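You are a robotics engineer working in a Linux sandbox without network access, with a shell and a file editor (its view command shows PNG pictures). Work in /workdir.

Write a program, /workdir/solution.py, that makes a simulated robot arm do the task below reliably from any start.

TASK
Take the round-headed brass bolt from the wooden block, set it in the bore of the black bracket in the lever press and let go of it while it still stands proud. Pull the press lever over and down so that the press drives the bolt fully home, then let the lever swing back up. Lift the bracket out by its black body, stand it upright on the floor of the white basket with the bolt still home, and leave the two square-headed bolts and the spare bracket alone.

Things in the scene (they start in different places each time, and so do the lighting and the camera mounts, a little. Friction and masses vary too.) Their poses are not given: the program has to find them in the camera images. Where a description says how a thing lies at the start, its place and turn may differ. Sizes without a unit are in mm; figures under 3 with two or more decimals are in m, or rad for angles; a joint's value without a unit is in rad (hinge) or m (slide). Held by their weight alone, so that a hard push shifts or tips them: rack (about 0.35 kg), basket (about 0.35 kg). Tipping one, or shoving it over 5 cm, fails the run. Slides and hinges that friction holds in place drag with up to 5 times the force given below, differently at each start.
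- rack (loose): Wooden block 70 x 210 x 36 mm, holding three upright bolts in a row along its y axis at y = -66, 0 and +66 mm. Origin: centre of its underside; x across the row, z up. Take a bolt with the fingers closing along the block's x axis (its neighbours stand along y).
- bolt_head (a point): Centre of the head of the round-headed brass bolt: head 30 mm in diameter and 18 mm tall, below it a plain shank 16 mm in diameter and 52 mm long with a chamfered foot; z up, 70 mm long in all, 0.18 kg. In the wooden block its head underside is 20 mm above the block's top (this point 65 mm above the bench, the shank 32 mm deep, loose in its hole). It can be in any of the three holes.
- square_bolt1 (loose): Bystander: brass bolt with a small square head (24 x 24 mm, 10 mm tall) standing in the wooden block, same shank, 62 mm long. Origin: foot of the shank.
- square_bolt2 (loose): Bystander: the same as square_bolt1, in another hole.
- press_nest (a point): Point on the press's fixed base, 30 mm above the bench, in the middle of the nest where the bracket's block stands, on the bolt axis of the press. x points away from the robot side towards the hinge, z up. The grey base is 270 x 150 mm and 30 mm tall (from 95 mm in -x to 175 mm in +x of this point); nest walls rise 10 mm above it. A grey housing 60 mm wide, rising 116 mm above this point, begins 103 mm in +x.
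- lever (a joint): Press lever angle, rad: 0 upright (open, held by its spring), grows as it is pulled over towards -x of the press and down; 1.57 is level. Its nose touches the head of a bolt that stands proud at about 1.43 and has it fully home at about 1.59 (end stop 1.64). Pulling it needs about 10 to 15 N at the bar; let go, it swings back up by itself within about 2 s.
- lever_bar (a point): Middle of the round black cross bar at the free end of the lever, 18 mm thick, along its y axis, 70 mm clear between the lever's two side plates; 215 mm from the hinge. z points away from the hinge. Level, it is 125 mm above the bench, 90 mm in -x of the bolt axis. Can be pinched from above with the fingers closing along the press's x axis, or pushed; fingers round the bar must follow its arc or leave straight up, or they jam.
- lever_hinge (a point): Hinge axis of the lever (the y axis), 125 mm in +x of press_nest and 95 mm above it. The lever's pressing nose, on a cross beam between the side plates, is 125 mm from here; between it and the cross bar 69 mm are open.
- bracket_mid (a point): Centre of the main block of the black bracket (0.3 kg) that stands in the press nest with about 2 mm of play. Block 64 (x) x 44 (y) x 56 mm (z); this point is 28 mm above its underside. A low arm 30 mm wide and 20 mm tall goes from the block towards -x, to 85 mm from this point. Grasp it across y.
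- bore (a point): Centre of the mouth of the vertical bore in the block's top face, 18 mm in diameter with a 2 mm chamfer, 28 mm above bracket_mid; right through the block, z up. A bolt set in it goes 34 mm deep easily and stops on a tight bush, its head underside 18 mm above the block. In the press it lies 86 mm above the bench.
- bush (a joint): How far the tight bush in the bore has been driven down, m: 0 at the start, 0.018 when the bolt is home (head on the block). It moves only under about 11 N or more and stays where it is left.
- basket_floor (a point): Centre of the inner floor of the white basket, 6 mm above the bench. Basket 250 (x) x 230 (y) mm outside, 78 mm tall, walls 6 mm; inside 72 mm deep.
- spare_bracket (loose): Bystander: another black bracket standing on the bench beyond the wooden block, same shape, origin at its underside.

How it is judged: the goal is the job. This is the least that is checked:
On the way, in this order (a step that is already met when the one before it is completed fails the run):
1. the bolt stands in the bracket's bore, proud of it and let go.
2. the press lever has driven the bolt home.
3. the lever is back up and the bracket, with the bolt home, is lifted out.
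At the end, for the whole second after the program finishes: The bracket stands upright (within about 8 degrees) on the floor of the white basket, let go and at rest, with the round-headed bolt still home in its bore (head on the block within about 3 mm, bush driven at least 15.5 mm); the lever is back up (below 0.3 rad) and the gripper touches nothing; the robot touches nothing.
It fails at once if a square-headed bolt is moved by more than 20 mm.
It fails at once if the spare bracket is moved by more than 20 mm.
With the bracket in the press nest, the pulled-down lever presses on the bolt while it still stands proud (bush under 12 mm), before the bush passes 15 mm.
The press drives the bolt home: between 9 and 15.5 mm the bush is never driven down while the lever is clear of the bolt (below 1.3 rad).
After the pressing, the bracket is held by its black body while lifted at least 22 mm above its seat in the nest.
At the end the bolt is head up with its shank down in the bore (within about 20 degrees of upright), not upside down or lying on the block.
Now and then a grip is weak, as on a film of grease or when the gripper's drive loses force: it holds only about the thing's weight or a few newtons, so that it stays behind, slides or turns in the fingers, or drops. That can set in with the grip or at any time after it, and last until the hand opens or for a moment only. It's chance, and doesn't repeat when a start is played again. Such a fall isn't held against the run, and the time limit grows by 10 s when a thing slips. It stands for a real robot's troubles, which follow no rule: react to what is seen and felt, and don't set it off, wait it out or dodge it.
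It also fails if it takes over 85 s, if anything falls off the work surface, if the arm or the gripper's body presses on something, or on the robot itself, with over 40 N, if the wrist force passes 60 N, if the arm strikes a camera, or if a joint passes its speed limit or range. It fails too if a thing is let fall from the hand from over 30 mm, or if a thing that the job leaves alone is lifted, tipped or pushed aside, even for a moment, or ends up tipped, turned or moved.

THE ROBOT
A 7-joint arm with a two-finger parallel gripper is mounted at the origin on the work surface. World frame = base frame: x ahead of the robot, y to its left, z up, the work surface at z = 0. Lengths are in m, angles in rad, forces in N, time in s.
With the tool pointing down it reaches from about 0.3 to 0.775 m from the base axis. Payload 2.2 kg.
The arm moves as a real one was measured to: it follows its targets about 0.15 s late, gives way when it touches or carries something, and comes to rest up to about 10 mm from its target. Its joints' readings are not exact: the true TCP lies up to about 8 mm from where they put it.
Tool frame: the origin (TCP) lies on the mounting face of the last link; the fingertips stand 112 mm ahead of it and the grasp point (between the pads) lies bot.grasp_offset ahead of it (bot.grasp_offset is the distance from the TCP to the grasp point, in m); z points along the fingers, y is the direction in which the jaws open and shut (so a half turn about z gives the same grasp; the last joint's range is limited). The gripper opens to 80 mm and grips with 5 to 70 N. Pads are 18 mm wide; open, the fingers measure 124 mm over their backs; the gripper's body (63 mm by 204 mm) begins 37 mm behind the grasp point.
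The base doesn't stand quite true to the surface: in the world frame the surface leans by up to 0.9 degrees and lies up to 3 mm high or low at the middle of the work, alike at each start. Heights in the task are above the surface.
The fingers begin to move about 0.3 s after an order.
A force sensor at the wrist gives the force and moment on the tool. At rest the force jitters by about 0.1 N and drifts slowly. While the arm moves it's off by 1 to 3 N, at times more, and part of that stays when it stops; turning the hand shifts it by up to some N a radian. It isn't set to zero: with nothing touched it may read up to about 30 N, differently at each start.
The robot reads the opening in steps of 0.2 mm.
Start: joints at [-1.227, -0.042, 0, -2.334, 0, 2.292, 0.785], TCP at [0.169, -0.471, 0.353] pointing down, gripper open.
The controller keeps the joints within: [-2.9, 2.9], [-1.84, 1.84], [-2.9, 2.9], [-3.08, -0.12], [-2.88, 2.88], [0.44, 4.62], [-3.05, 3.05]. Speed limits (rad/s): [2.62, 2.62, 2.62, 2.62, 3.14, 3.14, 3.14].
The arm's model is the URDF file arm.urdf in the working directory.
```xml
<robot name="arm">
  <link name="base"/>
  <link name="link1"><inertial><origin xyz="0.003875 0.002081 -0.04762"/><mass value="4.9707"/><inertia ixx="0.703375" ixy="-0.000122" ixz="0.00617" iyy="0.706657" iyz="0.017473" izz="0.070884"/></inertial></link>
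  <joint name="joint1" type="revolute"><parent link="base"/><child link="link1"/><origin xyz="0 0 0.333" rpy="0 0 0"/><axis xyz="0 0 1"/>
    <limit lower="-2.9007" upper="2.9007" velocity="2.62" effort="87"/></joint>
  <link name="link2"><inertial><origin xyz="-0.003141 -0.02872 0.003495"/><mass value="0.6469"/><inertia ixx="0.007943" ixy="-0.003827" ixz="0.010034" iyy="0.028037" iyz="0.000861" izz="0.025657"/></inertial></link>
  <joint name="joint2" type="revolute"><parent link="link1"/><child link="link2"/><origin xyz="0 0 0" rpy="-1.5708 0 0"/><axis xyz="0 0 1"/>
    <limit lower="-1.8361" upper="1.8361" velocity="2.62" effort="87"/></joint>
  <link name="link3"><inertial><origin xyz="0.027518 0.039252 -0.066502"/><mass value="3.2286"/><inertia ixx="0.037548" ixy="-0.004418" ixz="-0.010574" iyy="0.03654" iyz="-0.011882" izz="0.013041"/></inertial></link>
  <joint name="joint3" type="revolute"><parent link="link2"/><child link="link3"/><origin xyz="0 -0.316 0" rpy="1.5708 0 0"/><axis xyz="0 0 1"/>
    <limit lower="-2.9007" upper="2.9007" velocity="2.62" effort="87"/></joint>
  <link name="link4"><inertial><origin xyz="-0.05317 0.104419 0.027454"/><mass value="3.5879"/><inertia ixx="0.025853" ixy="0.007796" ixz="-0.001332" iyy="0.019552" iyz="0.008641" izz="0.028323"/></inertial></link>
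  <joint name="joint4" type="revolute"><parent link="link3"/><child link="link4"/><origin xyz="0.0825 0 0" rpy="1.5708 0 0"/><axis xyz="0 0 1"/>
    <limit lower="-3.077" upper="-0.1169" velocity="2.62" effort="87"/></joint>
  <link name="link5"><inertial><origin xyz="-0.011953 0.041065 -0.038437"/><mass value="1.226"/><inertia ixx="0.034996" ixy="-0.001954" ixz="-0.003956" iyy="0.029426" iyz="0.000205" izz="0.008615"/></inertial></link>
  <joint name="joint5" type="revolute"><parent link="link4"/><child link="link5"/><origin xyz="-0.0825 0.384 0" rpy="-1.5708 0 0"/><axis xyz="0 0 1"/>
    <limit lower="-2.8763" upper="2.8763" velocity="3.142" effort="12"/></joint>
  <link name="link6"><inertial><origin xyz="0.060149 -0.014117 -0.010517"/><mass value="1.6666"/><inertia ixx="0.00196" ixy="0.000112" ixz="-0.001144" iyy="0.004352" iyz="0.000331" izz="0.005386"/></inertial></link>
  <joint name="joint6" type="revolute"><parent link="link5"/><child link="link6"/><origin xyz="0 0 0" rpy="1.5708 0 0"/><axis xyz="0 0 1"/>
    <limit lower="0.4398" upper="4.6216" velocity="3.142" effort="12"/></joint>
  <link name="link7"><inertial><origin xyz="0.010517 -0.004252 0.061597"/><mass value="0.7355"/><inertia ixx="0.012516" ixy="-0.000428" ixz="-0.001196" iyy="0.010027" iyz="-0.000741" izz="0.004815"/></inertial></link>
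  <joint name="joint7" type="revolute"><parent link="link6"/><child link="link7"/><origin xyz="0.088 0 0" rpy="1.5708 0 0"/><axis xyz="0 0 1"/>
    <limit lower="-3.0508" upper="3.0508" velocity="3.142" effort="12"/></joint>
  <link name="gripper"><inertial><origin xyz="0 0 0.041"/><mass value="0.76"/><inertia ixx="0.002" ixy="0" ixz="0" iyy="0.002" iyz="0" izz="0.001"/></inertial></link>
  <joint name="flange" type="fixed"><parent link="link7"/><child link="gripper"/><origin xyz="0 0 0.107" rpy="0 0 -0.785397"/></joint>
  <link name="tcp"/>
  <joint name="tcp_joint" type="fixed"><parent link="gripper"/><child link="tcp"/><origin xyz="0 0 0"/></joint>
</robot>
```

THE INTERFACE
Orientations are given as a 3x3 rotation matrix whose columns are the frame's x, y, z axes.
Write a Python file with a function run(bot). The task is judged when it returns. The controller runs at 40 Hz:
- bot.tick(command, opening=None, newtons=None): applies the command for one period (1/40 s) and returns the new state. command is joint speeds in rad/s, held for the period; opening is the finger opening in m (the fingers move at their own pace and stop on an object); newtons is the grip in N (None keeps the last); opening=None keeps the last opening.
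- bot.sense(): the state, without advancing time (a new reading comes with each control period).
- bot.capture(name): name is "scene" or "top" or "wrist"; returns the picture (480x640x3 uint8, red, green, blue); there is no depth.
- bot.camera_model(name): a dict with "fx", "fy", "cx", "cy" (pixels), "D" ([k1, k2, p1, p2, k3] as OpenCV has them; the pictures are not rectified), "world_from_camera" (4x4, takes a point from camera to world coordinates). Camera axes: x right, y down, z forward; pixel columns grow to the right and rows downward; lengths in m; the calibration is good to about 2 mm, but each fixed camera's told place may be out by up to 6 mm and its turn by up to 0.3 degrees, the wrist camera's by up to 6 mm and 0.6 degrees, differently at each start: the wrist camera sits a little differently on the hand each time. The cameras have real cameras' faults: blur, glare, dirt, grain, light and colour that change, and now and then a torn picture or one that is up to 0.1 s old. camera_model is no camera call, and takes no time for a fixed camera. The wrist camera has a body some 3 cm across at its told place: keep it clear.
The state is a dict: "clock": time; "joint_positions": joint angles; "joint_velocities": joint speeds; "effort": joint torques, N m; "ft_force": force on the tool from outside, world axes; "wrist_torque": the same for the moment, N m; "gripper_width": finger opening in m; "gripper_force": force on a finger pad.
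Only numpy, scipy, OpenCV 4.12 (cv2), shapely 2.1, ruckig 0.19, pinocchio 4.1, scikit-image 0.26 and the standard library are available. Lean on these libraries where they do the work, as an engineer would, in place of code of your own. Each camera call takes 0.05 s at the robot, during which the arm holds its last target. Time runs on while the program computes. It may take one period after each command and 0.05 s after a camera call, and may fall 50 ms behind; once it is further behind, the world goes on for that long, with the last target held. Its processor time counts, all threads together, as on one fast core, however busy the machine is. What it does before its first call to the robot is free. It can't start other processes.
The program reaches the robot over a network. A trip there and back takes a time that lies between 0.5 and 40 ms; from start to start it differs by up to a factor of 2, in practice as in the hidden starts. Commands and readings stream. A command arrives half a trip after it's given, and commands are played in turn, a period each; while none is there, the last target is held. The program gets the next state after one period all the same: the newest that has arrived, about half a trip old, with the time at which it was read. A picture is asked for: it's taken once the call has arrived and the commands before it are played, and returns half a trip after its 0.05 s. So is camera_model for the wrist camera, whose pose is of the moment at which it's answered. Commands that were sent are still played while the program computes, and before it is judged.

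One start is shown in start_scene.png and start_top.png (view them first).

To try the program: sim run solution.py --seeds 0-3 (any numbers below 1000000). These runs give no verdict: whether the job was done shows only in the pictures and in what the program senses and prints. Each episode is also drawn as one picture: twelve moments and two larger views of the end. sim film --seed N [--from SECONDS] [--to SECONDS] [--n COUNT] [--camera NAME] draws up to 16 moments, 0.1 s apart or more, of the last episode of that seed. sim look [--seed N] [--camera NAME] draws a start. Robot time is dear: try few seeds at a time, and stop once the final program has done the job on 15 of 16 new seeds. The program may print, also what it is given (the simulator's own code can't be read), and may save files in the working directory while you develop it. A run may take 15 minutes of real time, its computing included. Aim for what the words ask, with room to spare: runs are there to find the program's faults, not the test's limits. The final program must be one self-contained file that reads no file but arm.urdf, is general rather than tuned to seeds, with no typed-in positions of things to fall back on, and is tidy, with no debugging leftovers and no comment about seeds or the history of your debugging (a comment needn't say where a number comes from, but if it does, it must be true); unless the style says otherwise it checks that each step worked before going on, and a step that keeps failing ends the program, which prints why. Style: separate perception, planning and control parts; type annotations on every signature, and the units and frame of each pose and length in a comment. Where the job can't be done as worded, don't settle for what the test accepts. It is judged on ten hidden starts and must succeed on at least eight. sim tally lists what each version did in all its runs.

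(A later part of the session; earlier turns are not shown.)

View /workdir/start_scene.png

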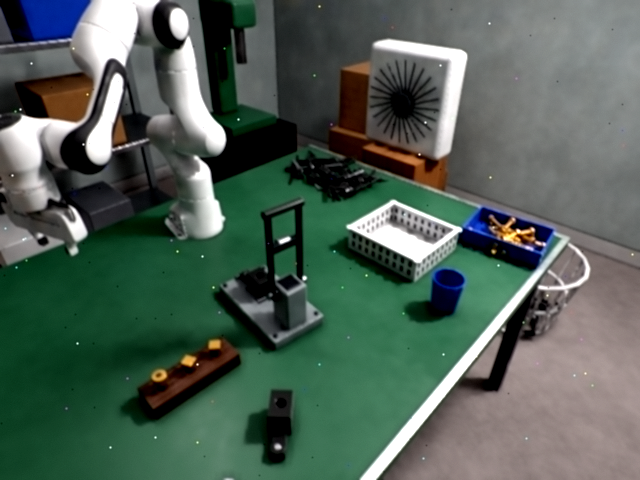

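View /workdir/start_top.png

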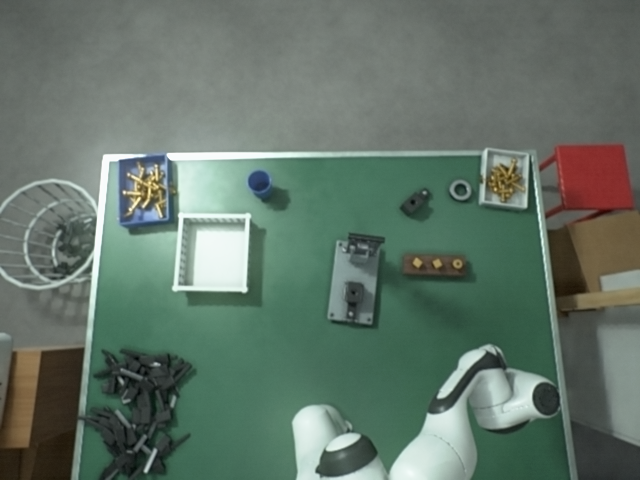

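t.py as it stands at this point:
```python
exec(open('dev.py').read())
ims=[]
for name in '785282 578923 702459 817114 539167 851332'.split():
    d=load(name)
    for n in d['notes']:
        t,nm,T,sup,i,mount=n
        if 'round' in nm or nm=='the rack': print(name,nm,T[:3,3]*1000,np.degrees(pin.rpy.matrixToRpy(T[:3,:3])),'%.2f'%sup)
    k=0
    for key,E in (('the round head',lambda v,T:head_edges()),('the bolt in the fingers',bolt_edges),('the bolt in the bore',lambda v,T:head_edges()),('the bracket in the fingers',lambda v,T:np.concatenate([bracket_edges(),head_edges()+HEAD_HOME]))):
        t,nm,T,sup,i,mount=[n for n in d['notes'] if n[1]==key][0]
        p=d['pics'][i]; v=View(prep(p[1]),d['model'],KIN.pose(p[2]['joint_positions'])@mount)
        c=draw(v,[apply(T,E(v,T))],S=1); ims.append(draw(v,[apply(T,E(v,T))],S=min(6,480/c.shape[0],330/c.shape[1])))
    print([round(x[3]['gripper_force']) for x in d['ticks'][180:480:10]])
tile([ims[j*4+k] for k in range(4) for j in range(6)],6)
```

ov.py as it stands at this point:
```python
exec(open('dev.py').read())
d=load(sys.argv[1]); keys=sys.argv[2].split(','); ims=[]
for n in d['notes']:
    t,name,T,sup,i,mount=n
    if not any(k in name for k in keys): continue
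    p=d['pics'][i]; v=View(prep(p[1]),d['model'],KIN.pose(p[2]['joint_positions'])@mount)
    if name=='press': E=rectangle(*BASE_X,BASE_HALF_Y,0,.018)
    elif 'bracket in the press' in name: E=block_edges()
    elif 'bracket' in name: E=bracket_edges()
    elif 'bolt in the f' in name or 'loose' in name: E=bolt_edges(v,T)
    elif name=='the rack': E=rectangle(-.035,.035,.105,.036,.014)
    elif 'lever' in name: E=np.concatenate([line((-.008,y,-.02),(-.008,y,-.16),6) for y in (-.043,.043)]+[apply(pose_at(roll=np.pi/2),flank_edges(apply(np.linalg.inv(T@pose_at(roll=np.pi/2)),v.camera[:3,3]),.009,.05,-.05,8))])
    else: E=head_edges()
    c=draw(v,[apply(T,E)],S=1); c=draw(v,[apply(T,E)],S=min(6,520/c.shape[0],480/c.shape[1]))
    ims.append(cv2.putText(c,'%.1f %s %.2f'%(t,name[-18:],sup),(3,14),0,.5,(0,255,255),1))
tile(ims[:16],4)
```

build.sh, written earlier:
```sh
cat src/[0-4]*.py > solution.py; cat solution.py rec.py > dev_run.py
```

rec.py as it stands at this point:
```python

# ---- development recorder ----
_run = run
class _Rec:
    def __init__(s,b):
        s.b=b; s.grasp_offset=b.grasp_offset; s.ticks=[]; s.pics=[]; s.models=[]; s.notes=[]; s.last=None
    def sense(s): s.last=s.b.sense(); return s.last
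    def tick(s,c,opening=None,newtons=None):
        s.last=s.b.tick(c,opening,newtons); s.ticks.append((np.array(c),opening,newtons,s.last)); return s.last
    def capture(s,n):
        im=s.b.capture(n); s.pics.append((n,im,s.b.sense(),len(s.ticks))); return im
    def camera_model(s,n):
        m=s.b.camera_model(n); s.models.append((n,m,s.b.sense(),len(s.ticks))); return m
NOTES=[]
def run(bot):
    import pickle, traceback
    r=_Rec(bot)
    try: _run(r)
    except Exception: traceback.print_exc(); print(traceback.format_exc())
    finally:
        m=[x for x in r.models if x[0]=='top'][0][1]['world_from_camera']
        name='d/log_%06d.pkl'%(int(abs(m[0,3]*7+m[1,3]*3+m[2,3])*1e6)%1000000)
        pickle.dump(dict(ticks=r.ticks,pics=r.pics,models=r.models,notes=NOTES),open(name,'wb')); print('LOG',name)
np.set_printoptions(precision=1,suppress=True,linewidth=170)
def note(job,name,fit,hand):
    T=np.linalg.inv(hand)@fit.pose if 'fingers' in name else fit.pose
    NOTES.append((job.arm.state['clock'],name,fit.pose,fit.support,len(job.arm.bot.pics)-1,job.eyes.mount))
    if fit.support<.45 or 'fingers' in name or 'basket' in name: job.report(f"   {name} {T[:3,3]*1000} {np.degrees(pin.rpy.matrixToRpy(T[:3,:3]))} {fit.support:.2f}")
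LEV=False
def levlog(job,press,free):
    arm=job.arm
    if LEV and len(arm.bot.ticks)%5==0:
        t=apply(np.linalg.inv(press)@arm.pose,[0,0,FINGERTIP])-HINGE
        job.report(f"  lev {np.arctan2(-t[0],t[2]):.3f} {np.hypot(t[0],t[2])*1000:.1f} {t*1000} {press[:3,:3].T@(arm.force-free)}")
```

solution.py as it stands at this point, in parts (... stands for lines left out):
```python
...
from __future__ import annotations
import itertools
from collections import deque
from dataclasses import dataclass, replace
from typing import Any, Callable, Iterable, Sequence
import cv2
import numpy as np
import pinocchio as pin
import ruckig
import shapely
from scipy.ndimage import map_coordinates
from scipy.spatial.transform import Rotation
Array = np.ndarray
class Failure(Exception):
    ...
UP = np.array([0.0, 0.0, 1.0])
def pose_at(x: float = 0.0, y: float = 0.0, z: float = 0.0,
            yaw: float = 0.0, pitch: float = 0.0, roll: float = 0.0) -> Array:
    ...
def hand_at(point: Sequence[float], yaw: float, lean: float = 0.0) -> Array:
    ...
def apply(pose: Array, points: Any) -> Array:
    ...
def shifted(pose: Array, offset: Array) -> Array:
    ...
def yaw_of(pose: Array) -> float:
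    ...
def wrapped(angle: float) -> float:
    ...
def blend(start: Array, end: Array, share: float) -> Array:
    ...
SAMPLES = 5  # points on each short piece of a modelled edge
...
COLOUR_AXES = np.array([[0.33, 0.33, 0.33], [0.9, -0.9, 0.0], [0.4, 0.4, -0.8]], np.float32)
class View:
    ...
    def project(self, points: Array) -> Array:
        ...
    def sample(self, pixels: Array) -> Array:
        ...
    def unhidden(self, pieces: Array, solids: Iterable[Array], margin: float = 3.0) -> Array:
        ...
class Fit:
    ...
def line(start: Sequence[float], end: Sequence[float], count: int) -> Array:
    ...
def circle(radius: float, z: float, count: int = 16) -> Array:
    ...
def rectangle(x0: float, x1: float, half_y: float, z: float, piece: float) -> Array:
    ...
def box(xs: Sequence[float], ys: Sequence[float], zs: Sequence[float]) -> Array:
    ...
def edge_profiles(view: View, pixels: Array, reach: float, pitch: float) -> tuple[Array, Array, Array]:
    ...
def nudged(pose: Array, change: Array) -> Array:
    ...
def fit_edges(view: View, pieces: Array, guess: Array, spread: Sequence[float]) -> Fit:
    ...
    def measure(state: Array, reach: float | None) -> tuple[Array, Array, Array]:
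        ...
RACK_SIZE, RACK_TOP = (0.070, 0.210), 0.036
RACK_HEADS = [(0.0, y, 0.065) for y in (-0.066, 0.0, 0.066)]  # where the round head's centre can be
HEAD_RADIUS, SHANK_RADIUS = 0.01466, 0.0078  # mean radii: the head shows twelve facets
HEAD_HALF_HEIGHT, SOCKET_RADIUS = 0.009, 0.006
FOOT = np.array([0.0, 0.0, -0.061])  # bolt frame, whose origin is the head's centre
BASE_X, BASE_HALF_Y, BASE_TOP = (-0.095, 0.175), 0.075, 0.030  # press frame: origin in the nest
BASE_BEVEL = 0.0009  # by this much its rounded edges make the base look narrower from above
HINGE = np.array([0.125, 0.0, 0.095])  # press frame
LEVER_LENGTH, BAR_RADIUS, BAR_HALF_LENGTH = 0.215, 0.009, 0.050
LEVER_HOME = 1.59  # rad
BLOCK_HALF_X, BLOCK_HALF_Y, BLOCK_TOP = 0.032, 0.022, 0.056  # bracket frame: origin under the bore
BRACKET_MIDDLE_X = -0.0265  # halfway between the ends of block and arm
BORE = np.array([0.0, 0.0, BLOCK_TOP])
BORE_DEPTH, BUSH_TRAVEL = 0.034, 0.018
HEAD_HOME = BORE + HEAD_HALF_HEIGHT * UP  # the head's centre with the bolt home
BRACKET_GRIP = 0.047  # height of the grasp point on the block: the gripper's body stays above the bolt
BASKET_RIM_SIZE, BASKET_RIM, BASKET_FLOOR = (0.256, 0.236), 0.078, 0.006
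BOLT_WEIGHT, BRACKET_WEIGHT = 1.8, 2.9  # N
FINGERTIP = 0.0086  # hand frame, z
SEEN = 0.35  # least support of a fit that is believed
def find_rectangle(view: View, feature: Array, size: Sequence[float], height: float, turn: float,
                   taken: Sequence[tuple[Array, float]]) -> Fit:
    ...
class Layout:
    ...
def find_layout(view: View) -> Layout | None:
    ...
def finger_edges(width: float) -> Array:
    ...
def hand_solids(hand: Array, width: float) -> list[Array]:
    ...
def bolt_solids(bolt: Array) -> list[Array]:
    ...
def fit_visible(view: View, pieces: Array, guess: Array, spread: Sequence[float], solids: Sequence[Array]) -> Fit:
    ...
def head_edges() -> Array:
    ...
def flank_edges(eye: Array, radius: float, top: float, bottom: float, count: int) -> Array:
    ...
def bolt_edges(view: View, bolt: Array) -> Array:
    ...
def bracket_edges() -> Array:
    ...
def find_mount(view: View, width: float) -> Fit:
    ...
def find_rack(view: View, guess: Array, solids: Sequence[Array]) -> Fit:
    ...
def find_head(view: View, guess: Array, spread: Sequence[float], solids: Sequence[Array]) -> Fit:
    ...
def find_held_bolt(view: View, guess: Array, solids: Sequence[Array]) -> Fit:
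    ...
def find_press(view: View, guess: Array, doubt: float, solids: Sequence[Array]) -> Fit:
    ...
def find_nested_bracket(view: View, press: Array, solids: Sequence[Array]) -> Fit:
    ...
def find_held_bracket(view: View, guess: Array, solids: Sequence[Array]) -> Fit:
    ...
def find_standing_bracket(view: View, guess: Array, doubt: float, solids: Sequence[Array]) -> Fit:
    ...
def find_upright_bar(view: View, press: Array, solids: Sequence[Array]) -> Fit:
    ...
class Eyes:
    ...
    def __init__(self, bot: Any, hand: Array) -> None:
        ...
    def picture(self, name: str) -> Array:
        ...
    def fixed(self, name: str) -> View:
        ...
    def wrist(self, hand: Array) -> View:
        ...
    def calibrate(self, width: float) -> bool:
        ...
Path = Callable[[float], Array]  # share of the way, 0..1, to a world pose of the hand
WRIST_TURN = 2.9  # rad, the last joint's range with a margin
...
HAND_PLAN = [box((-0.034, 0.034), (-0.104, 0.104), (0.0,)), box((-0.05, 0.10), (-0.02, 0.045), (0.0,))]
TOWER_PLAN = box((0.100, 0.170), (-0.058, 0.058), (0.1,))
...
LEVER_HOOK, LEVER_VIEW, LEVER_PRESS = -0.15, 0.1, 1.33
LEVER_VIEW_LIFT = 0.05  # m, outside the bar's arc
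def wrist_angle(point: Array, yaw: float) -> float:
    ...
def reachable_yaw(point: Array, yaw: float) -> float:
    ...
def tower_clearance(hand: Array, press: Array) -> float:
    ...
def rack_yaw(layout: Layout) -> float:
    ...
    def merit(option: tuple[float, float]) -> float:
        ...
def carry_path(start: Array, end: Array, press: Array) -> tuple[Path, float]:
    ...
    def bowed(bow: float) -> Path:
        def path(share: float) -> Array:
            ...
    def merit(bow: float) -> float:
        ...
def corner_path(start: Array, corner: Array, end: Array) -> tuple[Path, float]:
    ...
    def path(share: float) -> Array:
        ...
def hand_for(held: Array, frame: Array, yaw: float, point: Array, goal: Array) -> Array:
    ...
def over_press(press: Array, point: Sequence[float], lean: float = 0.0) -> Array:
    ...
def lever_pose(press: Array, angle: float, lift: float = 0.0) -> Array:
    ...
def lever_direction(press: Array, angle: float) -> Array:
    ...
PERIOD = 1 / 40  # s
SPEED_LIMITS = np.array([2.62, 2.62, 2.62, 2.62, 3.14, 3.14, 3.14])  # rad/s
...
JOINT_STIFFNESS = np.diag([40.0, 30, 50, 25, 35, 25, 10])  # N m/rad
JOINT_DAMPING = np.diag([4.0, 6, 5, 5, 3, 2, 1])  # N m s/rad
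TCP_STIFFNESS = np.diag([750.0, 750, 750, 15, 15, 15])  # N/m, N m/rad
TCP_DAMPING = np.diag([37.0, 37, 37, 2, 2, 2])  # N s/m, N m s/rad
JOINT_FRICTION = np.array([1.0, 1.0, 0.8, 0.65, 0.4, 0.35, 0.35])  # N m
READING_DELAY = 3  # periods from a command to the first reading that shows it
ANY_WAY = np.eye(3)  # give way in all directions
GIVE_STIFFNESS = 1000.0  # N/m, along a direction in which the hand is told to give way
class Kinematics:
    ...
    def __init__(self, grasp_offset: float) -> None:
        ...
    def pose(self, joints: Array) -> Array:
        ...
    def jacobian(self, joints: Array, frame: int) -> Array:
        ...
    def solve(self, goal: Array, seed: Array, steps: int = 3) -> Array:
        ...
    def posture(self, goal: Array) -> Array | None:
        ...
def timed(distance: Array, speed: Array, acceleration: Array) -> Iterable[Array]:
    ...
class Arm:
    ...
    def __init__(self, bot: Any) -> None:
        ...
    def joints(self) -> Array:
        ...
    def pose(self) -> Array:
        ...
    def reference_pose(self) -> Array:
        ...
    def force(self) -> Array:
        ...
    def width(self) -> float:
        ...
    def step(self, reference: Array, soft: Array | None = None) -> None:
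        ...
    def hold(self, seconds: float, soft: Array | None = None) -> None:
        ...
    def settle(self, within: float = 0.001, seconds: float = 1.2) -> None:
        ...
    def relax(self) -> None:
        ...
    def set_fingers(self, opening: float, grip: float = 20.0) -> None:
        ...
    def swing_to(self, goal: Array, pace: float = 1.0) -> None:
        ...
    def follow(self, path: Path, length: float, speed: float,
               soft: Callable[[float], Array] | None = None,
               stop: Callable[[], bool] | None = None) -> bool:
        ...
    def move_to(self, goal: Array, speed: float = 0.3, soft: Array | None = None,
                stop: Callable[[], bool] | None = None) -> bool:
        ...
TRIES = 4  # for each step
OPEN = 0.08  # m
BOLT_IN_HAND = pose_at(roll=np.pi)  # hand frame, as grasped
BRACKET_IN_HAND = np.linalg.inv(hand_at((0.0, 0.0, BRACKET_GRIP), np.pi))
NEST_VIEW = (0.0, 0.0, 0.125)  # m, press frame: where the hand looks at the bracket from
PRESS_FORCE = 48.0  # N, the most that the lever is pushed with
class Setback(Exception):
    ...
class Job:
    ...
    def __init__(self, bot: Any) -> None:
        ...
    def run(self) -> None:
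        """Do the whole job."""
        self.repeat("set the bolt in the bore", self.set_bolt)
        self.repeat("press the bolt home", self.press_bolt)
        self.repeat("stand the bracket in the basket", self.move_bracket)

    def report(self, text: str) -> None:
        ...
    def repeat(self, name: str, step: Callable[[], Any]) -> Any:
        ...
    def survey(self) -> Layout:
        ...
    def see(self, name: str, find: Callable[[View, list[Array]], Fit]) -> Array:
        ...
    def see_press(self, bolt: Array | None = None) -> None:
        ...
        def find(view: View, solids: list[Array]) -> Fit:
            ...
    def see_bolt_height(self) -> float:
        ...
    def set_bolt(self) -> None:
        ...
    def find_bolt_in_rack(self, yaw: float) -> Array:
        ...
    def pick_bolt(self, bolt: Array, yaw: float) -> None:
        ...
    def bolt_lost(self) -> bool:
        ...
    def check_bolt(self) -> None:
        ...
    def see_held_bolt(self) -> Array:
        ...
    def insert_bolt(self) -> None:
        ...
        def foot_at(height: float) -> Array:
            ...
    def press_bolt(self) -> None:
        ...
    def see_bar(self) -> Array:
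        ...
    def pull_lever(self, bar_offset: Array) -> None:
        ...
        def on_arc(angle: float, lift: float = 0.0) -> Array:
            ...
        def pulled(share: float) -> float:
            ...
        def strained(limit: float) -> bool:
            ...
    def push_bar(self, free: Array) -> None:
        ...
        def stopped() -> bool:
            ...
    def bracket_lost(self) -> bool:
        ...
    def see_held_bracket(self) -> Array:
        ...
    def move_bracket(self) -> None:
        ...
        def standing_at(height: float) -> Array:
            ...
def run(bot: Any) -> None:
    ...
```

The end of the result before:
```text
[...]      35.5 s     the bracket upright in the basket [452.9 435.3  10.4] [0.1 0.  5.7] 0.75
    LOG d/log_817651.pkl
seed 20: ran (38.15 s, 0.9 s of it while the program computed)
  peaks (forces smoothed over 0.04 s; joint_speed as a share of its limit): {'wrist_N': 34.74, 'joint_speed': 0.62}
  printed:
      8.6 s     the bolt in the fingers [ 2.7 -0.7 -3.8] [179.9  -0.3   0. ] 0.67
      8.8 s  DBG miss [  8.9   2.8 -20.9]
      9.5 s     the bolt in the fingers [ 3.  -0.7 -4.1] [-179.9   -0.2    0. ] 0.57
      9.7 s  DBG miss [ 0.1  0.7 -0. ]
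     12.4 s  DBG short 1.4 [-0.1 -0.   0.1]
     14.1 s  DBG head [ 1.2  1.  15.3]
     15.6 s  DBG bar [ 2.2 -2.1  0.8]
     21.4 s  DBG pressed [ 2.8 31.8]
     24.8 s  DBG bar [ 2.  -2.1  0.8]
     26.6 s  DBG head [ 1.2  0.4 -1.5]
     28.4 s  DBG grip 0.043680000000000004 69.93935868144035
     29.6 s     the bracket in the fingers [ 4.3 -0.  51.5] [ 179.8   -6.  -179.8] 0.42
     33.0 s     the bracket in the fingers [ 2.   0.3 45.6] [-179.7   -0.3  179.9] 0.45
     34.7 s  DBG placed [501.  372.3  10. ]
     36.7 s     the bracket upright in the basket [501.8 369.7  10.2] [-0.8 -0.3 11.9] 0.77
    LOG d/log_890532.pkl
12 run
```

```bash
cd /workdir; ls . src d; cat > t.py <<'E'
exec(open('dev.py').read())
d=load('702955')
for x in d['ticks'][-110::4]: s=x[3]; print('%.2f'%s['clock'],KIN.pose(s['joint_positions'])[:3,3]*1000,'%.1f %.1f'%(s['gripper_width']*1000,s['gripper_force']),s['ft_force'])
d=load('676506')
print([(round(x[3]['clock'],1),round(x[3]['gripper_force']),round(x[3]['gripper_width']*1000,1)) for x in d['ticks'][150:330:6]])
for n in d['notes']: print('%.1f'%n[0],n[1],n[2][:3,3]*1000,np.degrees(pin.rpy.matrixToRpy(n[2][:3,:3])),'%.2f'%n[3])
E
python t.py; python ov.py 676506 "press,bracket in the f,lever"; cp m.png m1.png; python ov.py 617740 lever; cp m.png m2.png
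```

View /workdir/m1.png

View /workdir/m2.png

```text
.:
arm.urdf
build.sh
coarse.py
d
dev.py
dev_run.py
ex.py
ex_body.py
fake.py
m.png
m0.png
m1.png
m2.png
ov.py
pics
probe.py
r.txt
rec.py
sheet.py
solution.py
src
start_scene.png
start_top.png
t.py
tops
tune.py
wr

d:
log_539167.pkl
log_578923.pkl
log_607105.pkl
log_617740.pkl
log_642818.pkl
log_674999.pkl
log_676506.pkl
log_682563.pkl
log_702459.pkl
log_702955.pkl
log_743520.pkl
log_756450.pkl
log_785282.pkl
log_817114.pkl
log_817651.pkl
log_820871.pkl
log_845404.pkl
log_846426.pkl
log_851332.pkl
log_890532.pkl
log_897276.pkl
p0.pkl

src:
0_head.py
1a_engine.py
1b_things.py
2_plan.py
3_control.py
4_job.py
26.15 [513.98 -30.39 160.17] 80.1 0.0 [-1.15 -3.75  0.37]
26.30 [513.99 -30.32 160.18] 80.1 0.0 [-1.23 -3.88  0.36]
26.40 [513.7  -30.24 159.28] 80.1 0.0 [-0.61 -3.87  1.4 ]
26.50 [512.54 -29.98 152.13] 80.1 0.0 [-1.26 -3.16  1.41]
26.60 [511.76 -29.73 137.75] 73.9 0.0 [-2.09 -4.49  0.2 ]
26.70 [511.92 -29.81 121.5 ] 67.2 0.0 [-1.3  -4.21  0.14]
26.80 [512.1  -30.1  105.63] 66.1 0.0 [-0.99 -4.13 -0.  ]
26.90 [512.67 -30.37  91.22] 66.1 0.0 [-0.91 -3.48 -0.33]
27.00 [513.73 -30.55  82.3 ] 66.1 0.0 [-1.35 -3.5  -1.13]
27.10 [514.54 -30.6   80.79] 66.1 0.0 [-1.47 -3.89  0.19]
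27.20 [515.22 -30.63  81.23] 66.1 0.0 [-1.13 -3.98  0.07]
27.30 [515.26 -30.61  81.25] 66.1 0.0 [-1.15 -3.85  0.05]
27.40 [515.26 -30.62  81.25] 66.1 0.0 [-1.26 -3.71  0.18]
27.50 [515.26 -30.61  81.25] 66.1 0.0 [-1.03 -4.01  0.22]
27.60 [515.25 -30.62  81.24] 63.9 0.0 [-1.31 -3.74  0.08]
27.70 [515.27 -30.61  81.26] 55.1 0.0 [-1.15 -3.79  0.21]
27.80 [515.32 -30.62  81.29] 45.3 0.4 [-1.11 -2.54 -0.23]
27.90 [515.34 -30.71  81.31] 43.7 69.9 [-1.1  -3.66 -0.15]
28.00 [515.47 -30.71  81.39] 43.7 69.9 [-1.68 -3.81 -2.99]
28.10 [516.6  -30.78  82.57] 44.0 6.5 [-1.38 -3.99 -0.99]
28.20 [518.69 -31.02  87.5 ] 44.0 5.7 [-1.4  -4.06 -0.36]
28.30 [519.02 -31.15  93.29] 43.9 5.7 [-1.09 -3.65  0.05]
28.40 [517.96 -30.99  96.83] 43.9 5.7 [-1.21 -4.33  0.02]
28.50 [517.42 -30.9   97.34] 43.9 5.7 [-0.76 -4.17  0.48]
28.65 [517.43 -30.9   97.41] 43.9 5.7 [-1.33 -4.32 -0.39]
28.75 [517.49 -30.91  97.56] 43.9 5.7 [-1.36 -4.59 -0.8 ]
28.85 [518.21 -30.97 100.22] 43.9 5.7 [-1.06 -4.48 -1.2 ]
28.95 [519.01 -30.9  110.9 ] 36.0 0.0 [-1.5  -4.08 -0.82]
[(4.4, 0, 55.0), (4.6, 0, 55.0), (4.7, 0, 55.0), (4.9, 0, 55.0), (5.0, 0, 54.2), (5.2, 0, 41.7), (5.3, 50, 28.9), (5.5, 50, 28.9), (5.6, 50, 28.9), (5.8, 50, 28.9), (5.9, 50, 28.9), (6.1, 50, 28.9), (6.2, 50, 28.9), (6.4, 24, 29.3), (6.5, 50, 28.9), (6.7, 50, 28.9), (6.8, 50, 28.9), (7.0, 50, 28.9), (7.1, 50, 28.9), (7.3, 50, 28.9), (7.4, 50, 28.9), (7.6, 50, 28.9), (7.7, 50, 28.9), (7.9, 50, 28.9), (8.0, 50, 28.9), (8.2, 50, 28.9), (8.4, 50, 28.9), (8.6, 50, 28.9), (8.7, 50, 28.9), (8.9, 50, 28.9)]
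2.6 the rack [ 576.7  -303.65   10.56] [-1.23  0.47 38.3 ] 0.88
2.8 the round head in the rack [ 535.54 -251.04   67.79] [-1.08  0.07 38.3 ] 0.84
3.7 the round head [ 537.87 -249.11   70.19] [-2.03  0.5  38.3 ] 0.80
8.3 the bolt in the fingers [547.91 -22.9  171.65] [  0.54   0.58 168.53] 0.62
8.5 press [559.5  -34.05  32.51] [-0.25 -0.06 -8.73] 0.73
8.5 the bracket in the press [558.45 -33.23  34.94] [-0.42  0.17 -8.91] 0.63
9.1 the bolt in the fingers [558.48 -32.5  164.03] [  0.41   0.32 171.38] 0.63
9.3 press [558.7  -34.09  31.83] [-0.42 -0.3  -8.68] 0.74
9.3 the bracket in the press [557.84 -33.24  34.71] [-0.35  0.18 -8.86] 0.66
12.9 press [558.06 -33.72  32.86] [-0.1  -1.76 -8.87] 0.55
12.9 the bracket in the press [557.63 -32.24  34.61] [ 0.08 -1.94 -8.3 ] 0.60
13.1 the bolt in the bore [557.05 -32.51 114.96] [-0.44 -1.56 -8.3 ] 0.75
14.7 the lever upright [677.31 -52.44 349.24] [-1.51 -0.9  -9.2 ] 0.55
23.6 the lever upright [677.87 -52.63 348.94] [-1.59 -0.78 -9.72] 0.57
25.3 press [558.36 -33.15  32.41] [-0.54 -2.26 -8.95] 0.65
25.3 the bracket in the press [557.65 -32.64  35.6 ] [-0.85 -1.65 -8.8 ] 0.52
25.4 the bolt in the bore [557.83 -32.47  97.8 ] [-0.79 -1.41 -8.8 ] 0.85
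28.8 the bracket in the fingers [556.44 -32.63  42.45] [-1.32 -0.36 -8.17] 0.31
29.0 the bracket in the fingers [555.88 -32.82  42.74] [-1.53 -0.03 -8.05] 0.36
32.6 the bracket in the fingers [516.5  436.98  41.78] [-0.18  3.09 -5.46] 0.42
36.3 the bracket upright in the basket [520.46 434.28   9.14] [-0.09 -0.32 -6.27] 0.82
Traceback (most recent call last):
  File "/workdir/ov.py", line 8, in <module>
    elif 'bracket in the press' in name: E=block_edges()
                                           ^^^^^^^^^^^
NameError: name 'block_edges' is not defined. Did you mean: 'flank_edges'?
```

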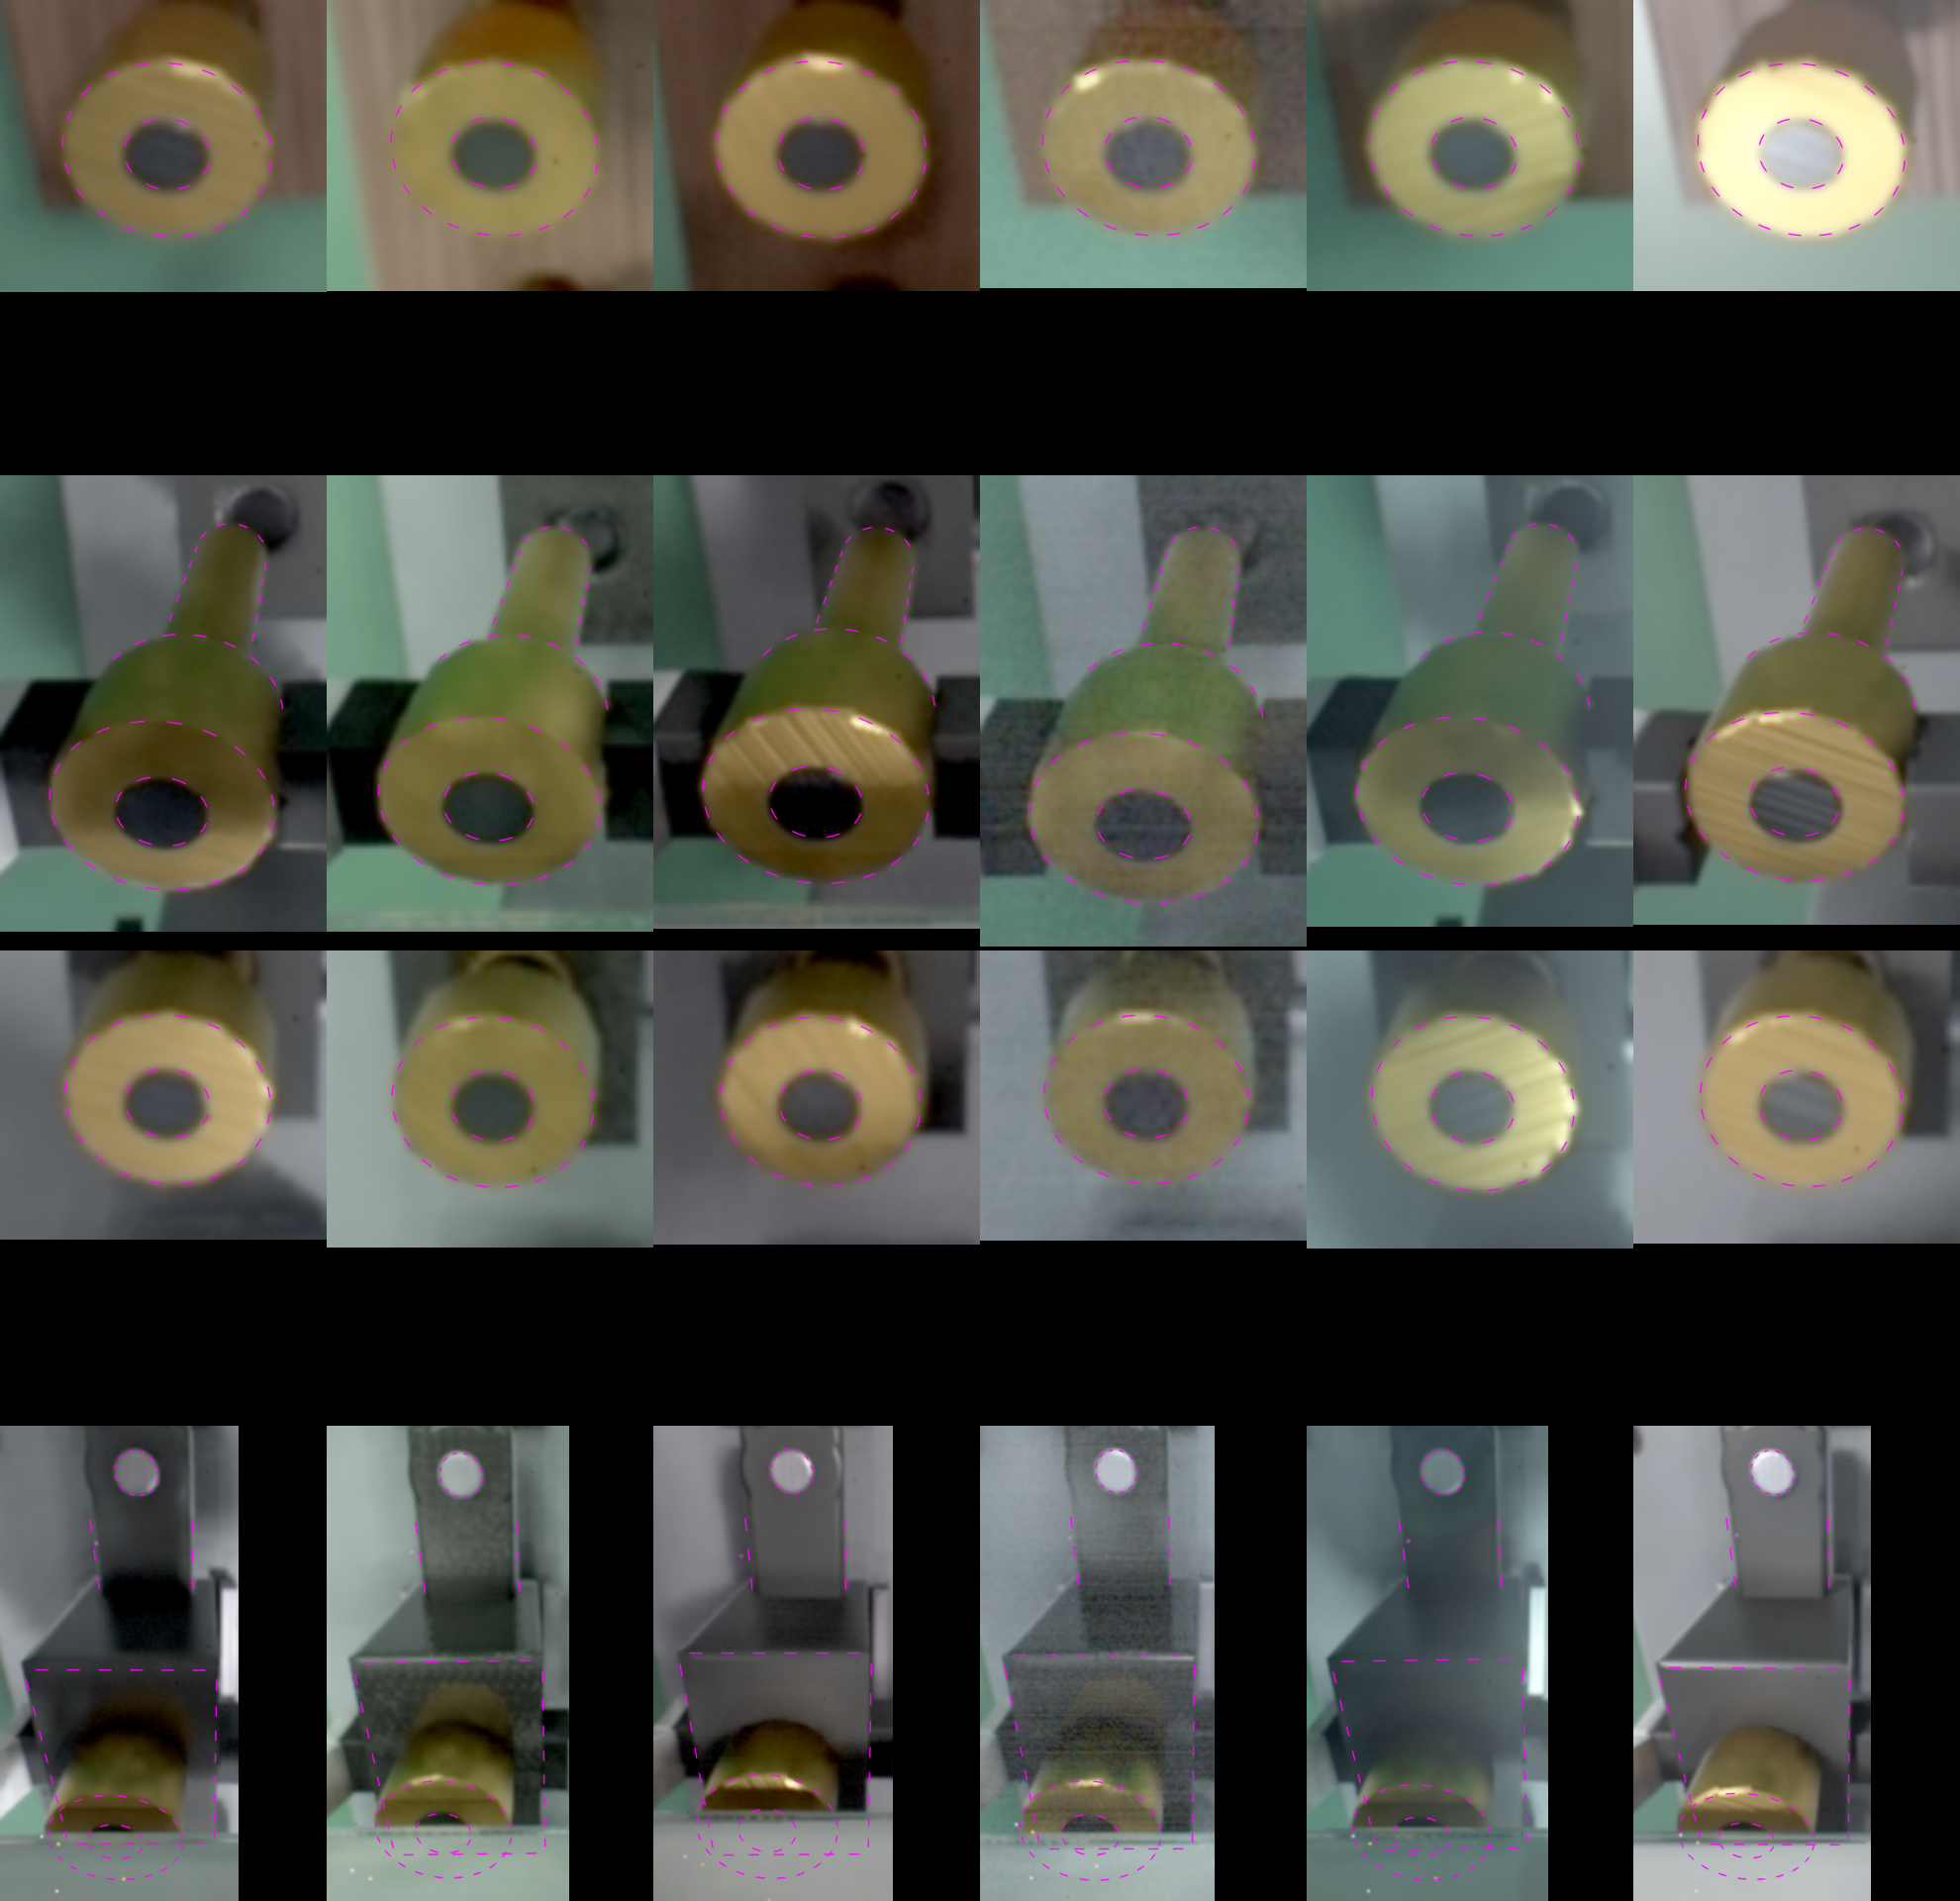

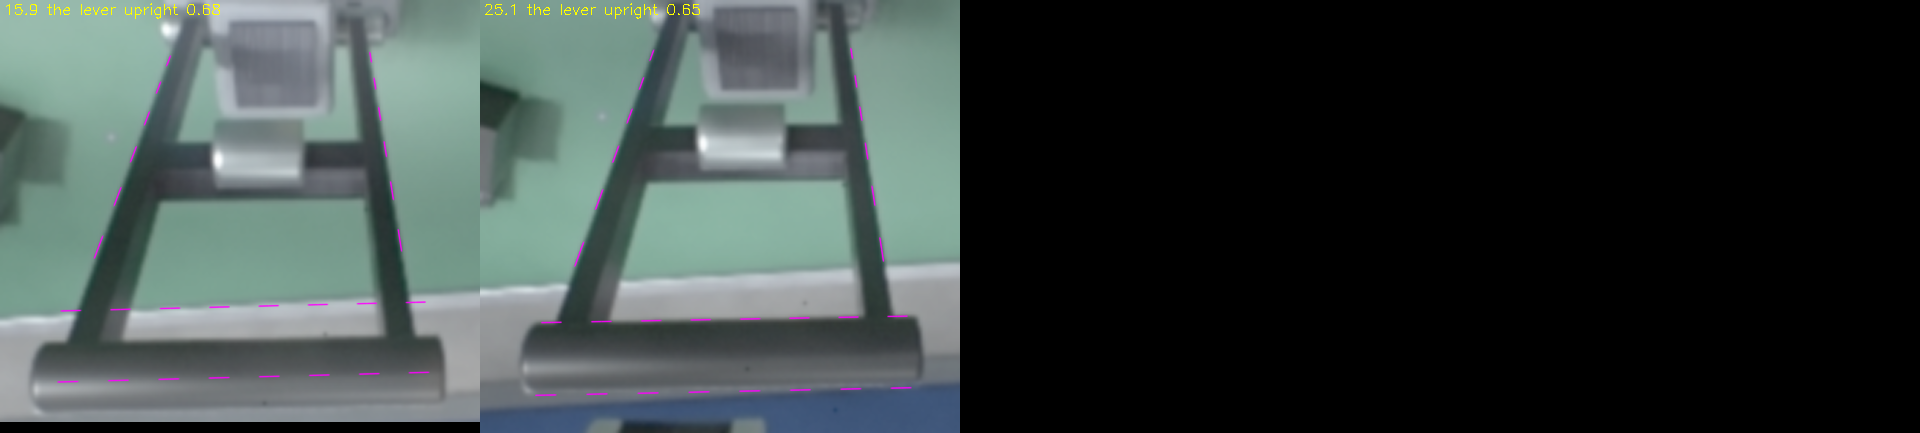

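```bash
cd /workdir; sed -i "s/E=block_edges()/E=bracket_edges()/" ov.py; cat > t.py <<'E'
exec(open('dev.py').read())
for f in sorted(glob.glob('d/log*')):
    d=load(f); T=d['ticks']; ev=[]; got=None
    for i,x in enumerate(T):
        if x[2] in (50,70) and x[1]<.04:
            F=x[3]['gripper_force']
            if F>2 and got is None: got=i
            if got is not None and i>got+4 and F<.7*x[2]: ev.append((x[2],round((i-got)/40,2),round(F,1)))
        else: got=None
    if ev: print(f,len(ev),ev[:6],ev[-1])
E
python t.py
python - <<'E'
s=open('/workdir/rec.py').read()
s=s.replace("        s.last=s.b.tick(c,opening,newtons)","""        if INJECT and newtons==INJECT[0] and opening<.04 and s.last['gripper_force']>20 and s.t0 is None: s.t0=s.last['clock']+INJECT[1]+(INJECT[2]-INJECT[1])*s.u; print('INJECT at',s.t0+.3)
        if s.t0 is not None and s.t0<s.last['clock']<s.t0+.22: opening=.05 if INJECT[0]==50 else .06
        s.last=s.b.tick(c,opening,newtons)""").replace("s.last=None","s.last=None; s.t0=None; s.u=.5").replace("m=s.b.camera_model(n);","m=s.b.camera_model(n); s.u=(abs(m['world_from_camera'][0,3])*1e5)%1 if n=='top' else s.u;")
s=s.replace("_run = run","_run = run\nINJECT=None")
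open('/workdir/rec.py','w').write(s)
E
sh build.sh; python - <<'E'
s=open('/workdir/dev_run.py').read()
s=s.replace("INJECT=None","INJECT=(50,1.0,3.0)").replace('''        self.repeat("set the bolt in the bore", self.set_bolt)
''','''        try: self.set_bolt()
        except Setback as e:
            a=self.arm; print(e,a.pose[:3,3]); a.opening=OPEN; p=a.reference_pose; a.move_to(shifted(p,.06*UP-.03*self.layout.press[:3,0])); a.hold(1); self.eyes.wrist(a.pose); a.hold(1); self.eyes.wrist(a.pose); return
''')
open('/workdir/inj.py','w').write(s)
E
sim run inj.py --seeds 21-26 | grep -v "done:\|drawn" | cut -c1-150
```

```text
d/log_676506.pkl 5 [(50.0, 1.05, 27.1), (50.0, 1.07, 23.8), (50.0, 1.1, 22.8), (50.0, 1.12, 22.5), (50.0, 1.15, 22.3)] (50.0, 1.15, 22.3)
d/log_682563.pkl 101 [(50.0, 1.57, 34.2), (50.0, 1.6, 26.9), (50.0, 1.62, 24.8), (50.0, 1.65, 24.1), (50.0, 1.68, 23.9), (50.0, 1.7, 23.8)] (50.0, 4.08, 23.8)
d/log_702955.pkl 37 [(70.0, 0.2, 39.3), (70.0, 0.23, 16.6), (70.0, 0.25, 8.3), (70.0, 0.28, 6.5), (70.0, 0.3, 5.9), (70.0, 0.33, 5.8)] (70.0, 1.1, 0.0)
d/log_817114.pkl 5 [(50.0, 0.23, 15.8), (50.0, 0.25, 7.1), (50.0, 0.28, 5.1), (50.0, 0.3, 4.5), (50.0, 0.33, 4.4)] (50.0, 0.33, 4.4)
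d/log_851332.pkl 4 [(50.0, 3.17, 29.4), (50.0, 3.2, 20.3), (50.0, 3.23, 17.8), (50.0, 3.25, 17.1)] (50.0, 3.25, 17.1)
seed 21: ran (11.63 s, 0.4 s of it while the program computed)
  peaks (forces smoothed over 0.04 s; joint_speed as a share of its limit): {'wrist_N': 4.14, 'joint_speed': 0.68}
  printed:
    INJECT at 6.957639775225962
    the bolt slipped out of the fingers [ 0.4 -0.2  0.2]
    LOG d/log_867005.pkl
seed 22: ran (12.12 s, 0.37 s of it while the program computed)
  peaks (forces smoothed over 0.04 s; joint_speed as a share of its limit): {'wrist_N': 4.13, 'joint_speed': 0.62}
  printed:
    INJECT at 7.4471581954931025
    the bolt slipped out of the fingers [0.5 0.1 0.2]
    LOG d/log_577230.pkl
seed 23: ran (11.49 s, 0.38 s of it while the program computed)
  peaks (forces smoothed over 0.04 s; joint_speed as a share of its limit): {'wrist_N': 5.13, 'joint_speed': 0.62}
  printed:
    INJECT at 6.799152577495132
    the bolt slipped out of the fingers [ 0.5 -0.3  0.2]
    LOG d/log_790406.pkl
seed 24: ran (12.81 s, 0.38 s of it while the program computed)
  peaks (forces smoothed over 0.04 s; joint_speed as a share of its limit): {'wrist_N': 3.39, 'joint_speed': 0.6}
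  printed:
    INJECT at 7.732089769010909
      8.2 s     the bolt in the fingers [-6.9 -1.5  9.6] [179.7  -2.5   0. ] 0.19
      8.4 s     the bolt in the fingers [ 9.8  1.3 -5.5] [-179.2    0.6    0. ] 0.24
      8.5 s     the bolt in the fingers [-5.5 -0.1 10. ] [-179.9   -7.9    0. ] 0.24
    the wrist camera doesn't show the bolt in the fingers [ 0.6 -0.   0.2]
    LOG d/log_812190.pkl
seed 25: ran (13.26 s, 0.34 s of it while the program computed)
  peaks (forces smoothed over 0.04 s; joint_speed as a share of its limit): {'wrist_N': 5.13, 'joint_speed': 0.62}
  printed:
    INJECT at 8.222242939202989
      8.3 s     the bolt in the fingers [-0.5 -1.   2.1] [-179.9   -0.5    0. ] 0.62
      8.5 s  DBG miss [ 17.3  -2.  -16.4]
    the bolt slipped out of the fingers [0.5 0.  0.2]
    LOG d/log_622552.pkl
seed 26: ran (12.9 s, 0.37 s of it while the program computed)
  peaks (forces smoothed over 0.04 s; joint_speed as a share of its limit): {'wrist_N': 3.26, 'joint_speed': 0.62}
  printed:
    INJECT at 7.702136554697063
      8.3 s     the bolt in the fingers [ 7.6  1.4 -2.4] [-179.9   -7.6   -0. ] 0.20
      8.5 s     the bolt in the fingers [-6.1  0.8 10. ] [179.9 -12.8   0. ] 0.19
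      8.6 s     the bolt in the fingers [-5.3  1.1  8.6] [179.9 -13.1  -0. ] 0.22
    the wrist camera doesn't show the bolt in the fingers [ 0.6 -0.   0.2]
    LOG d/log_909836.pkl
6 run
```

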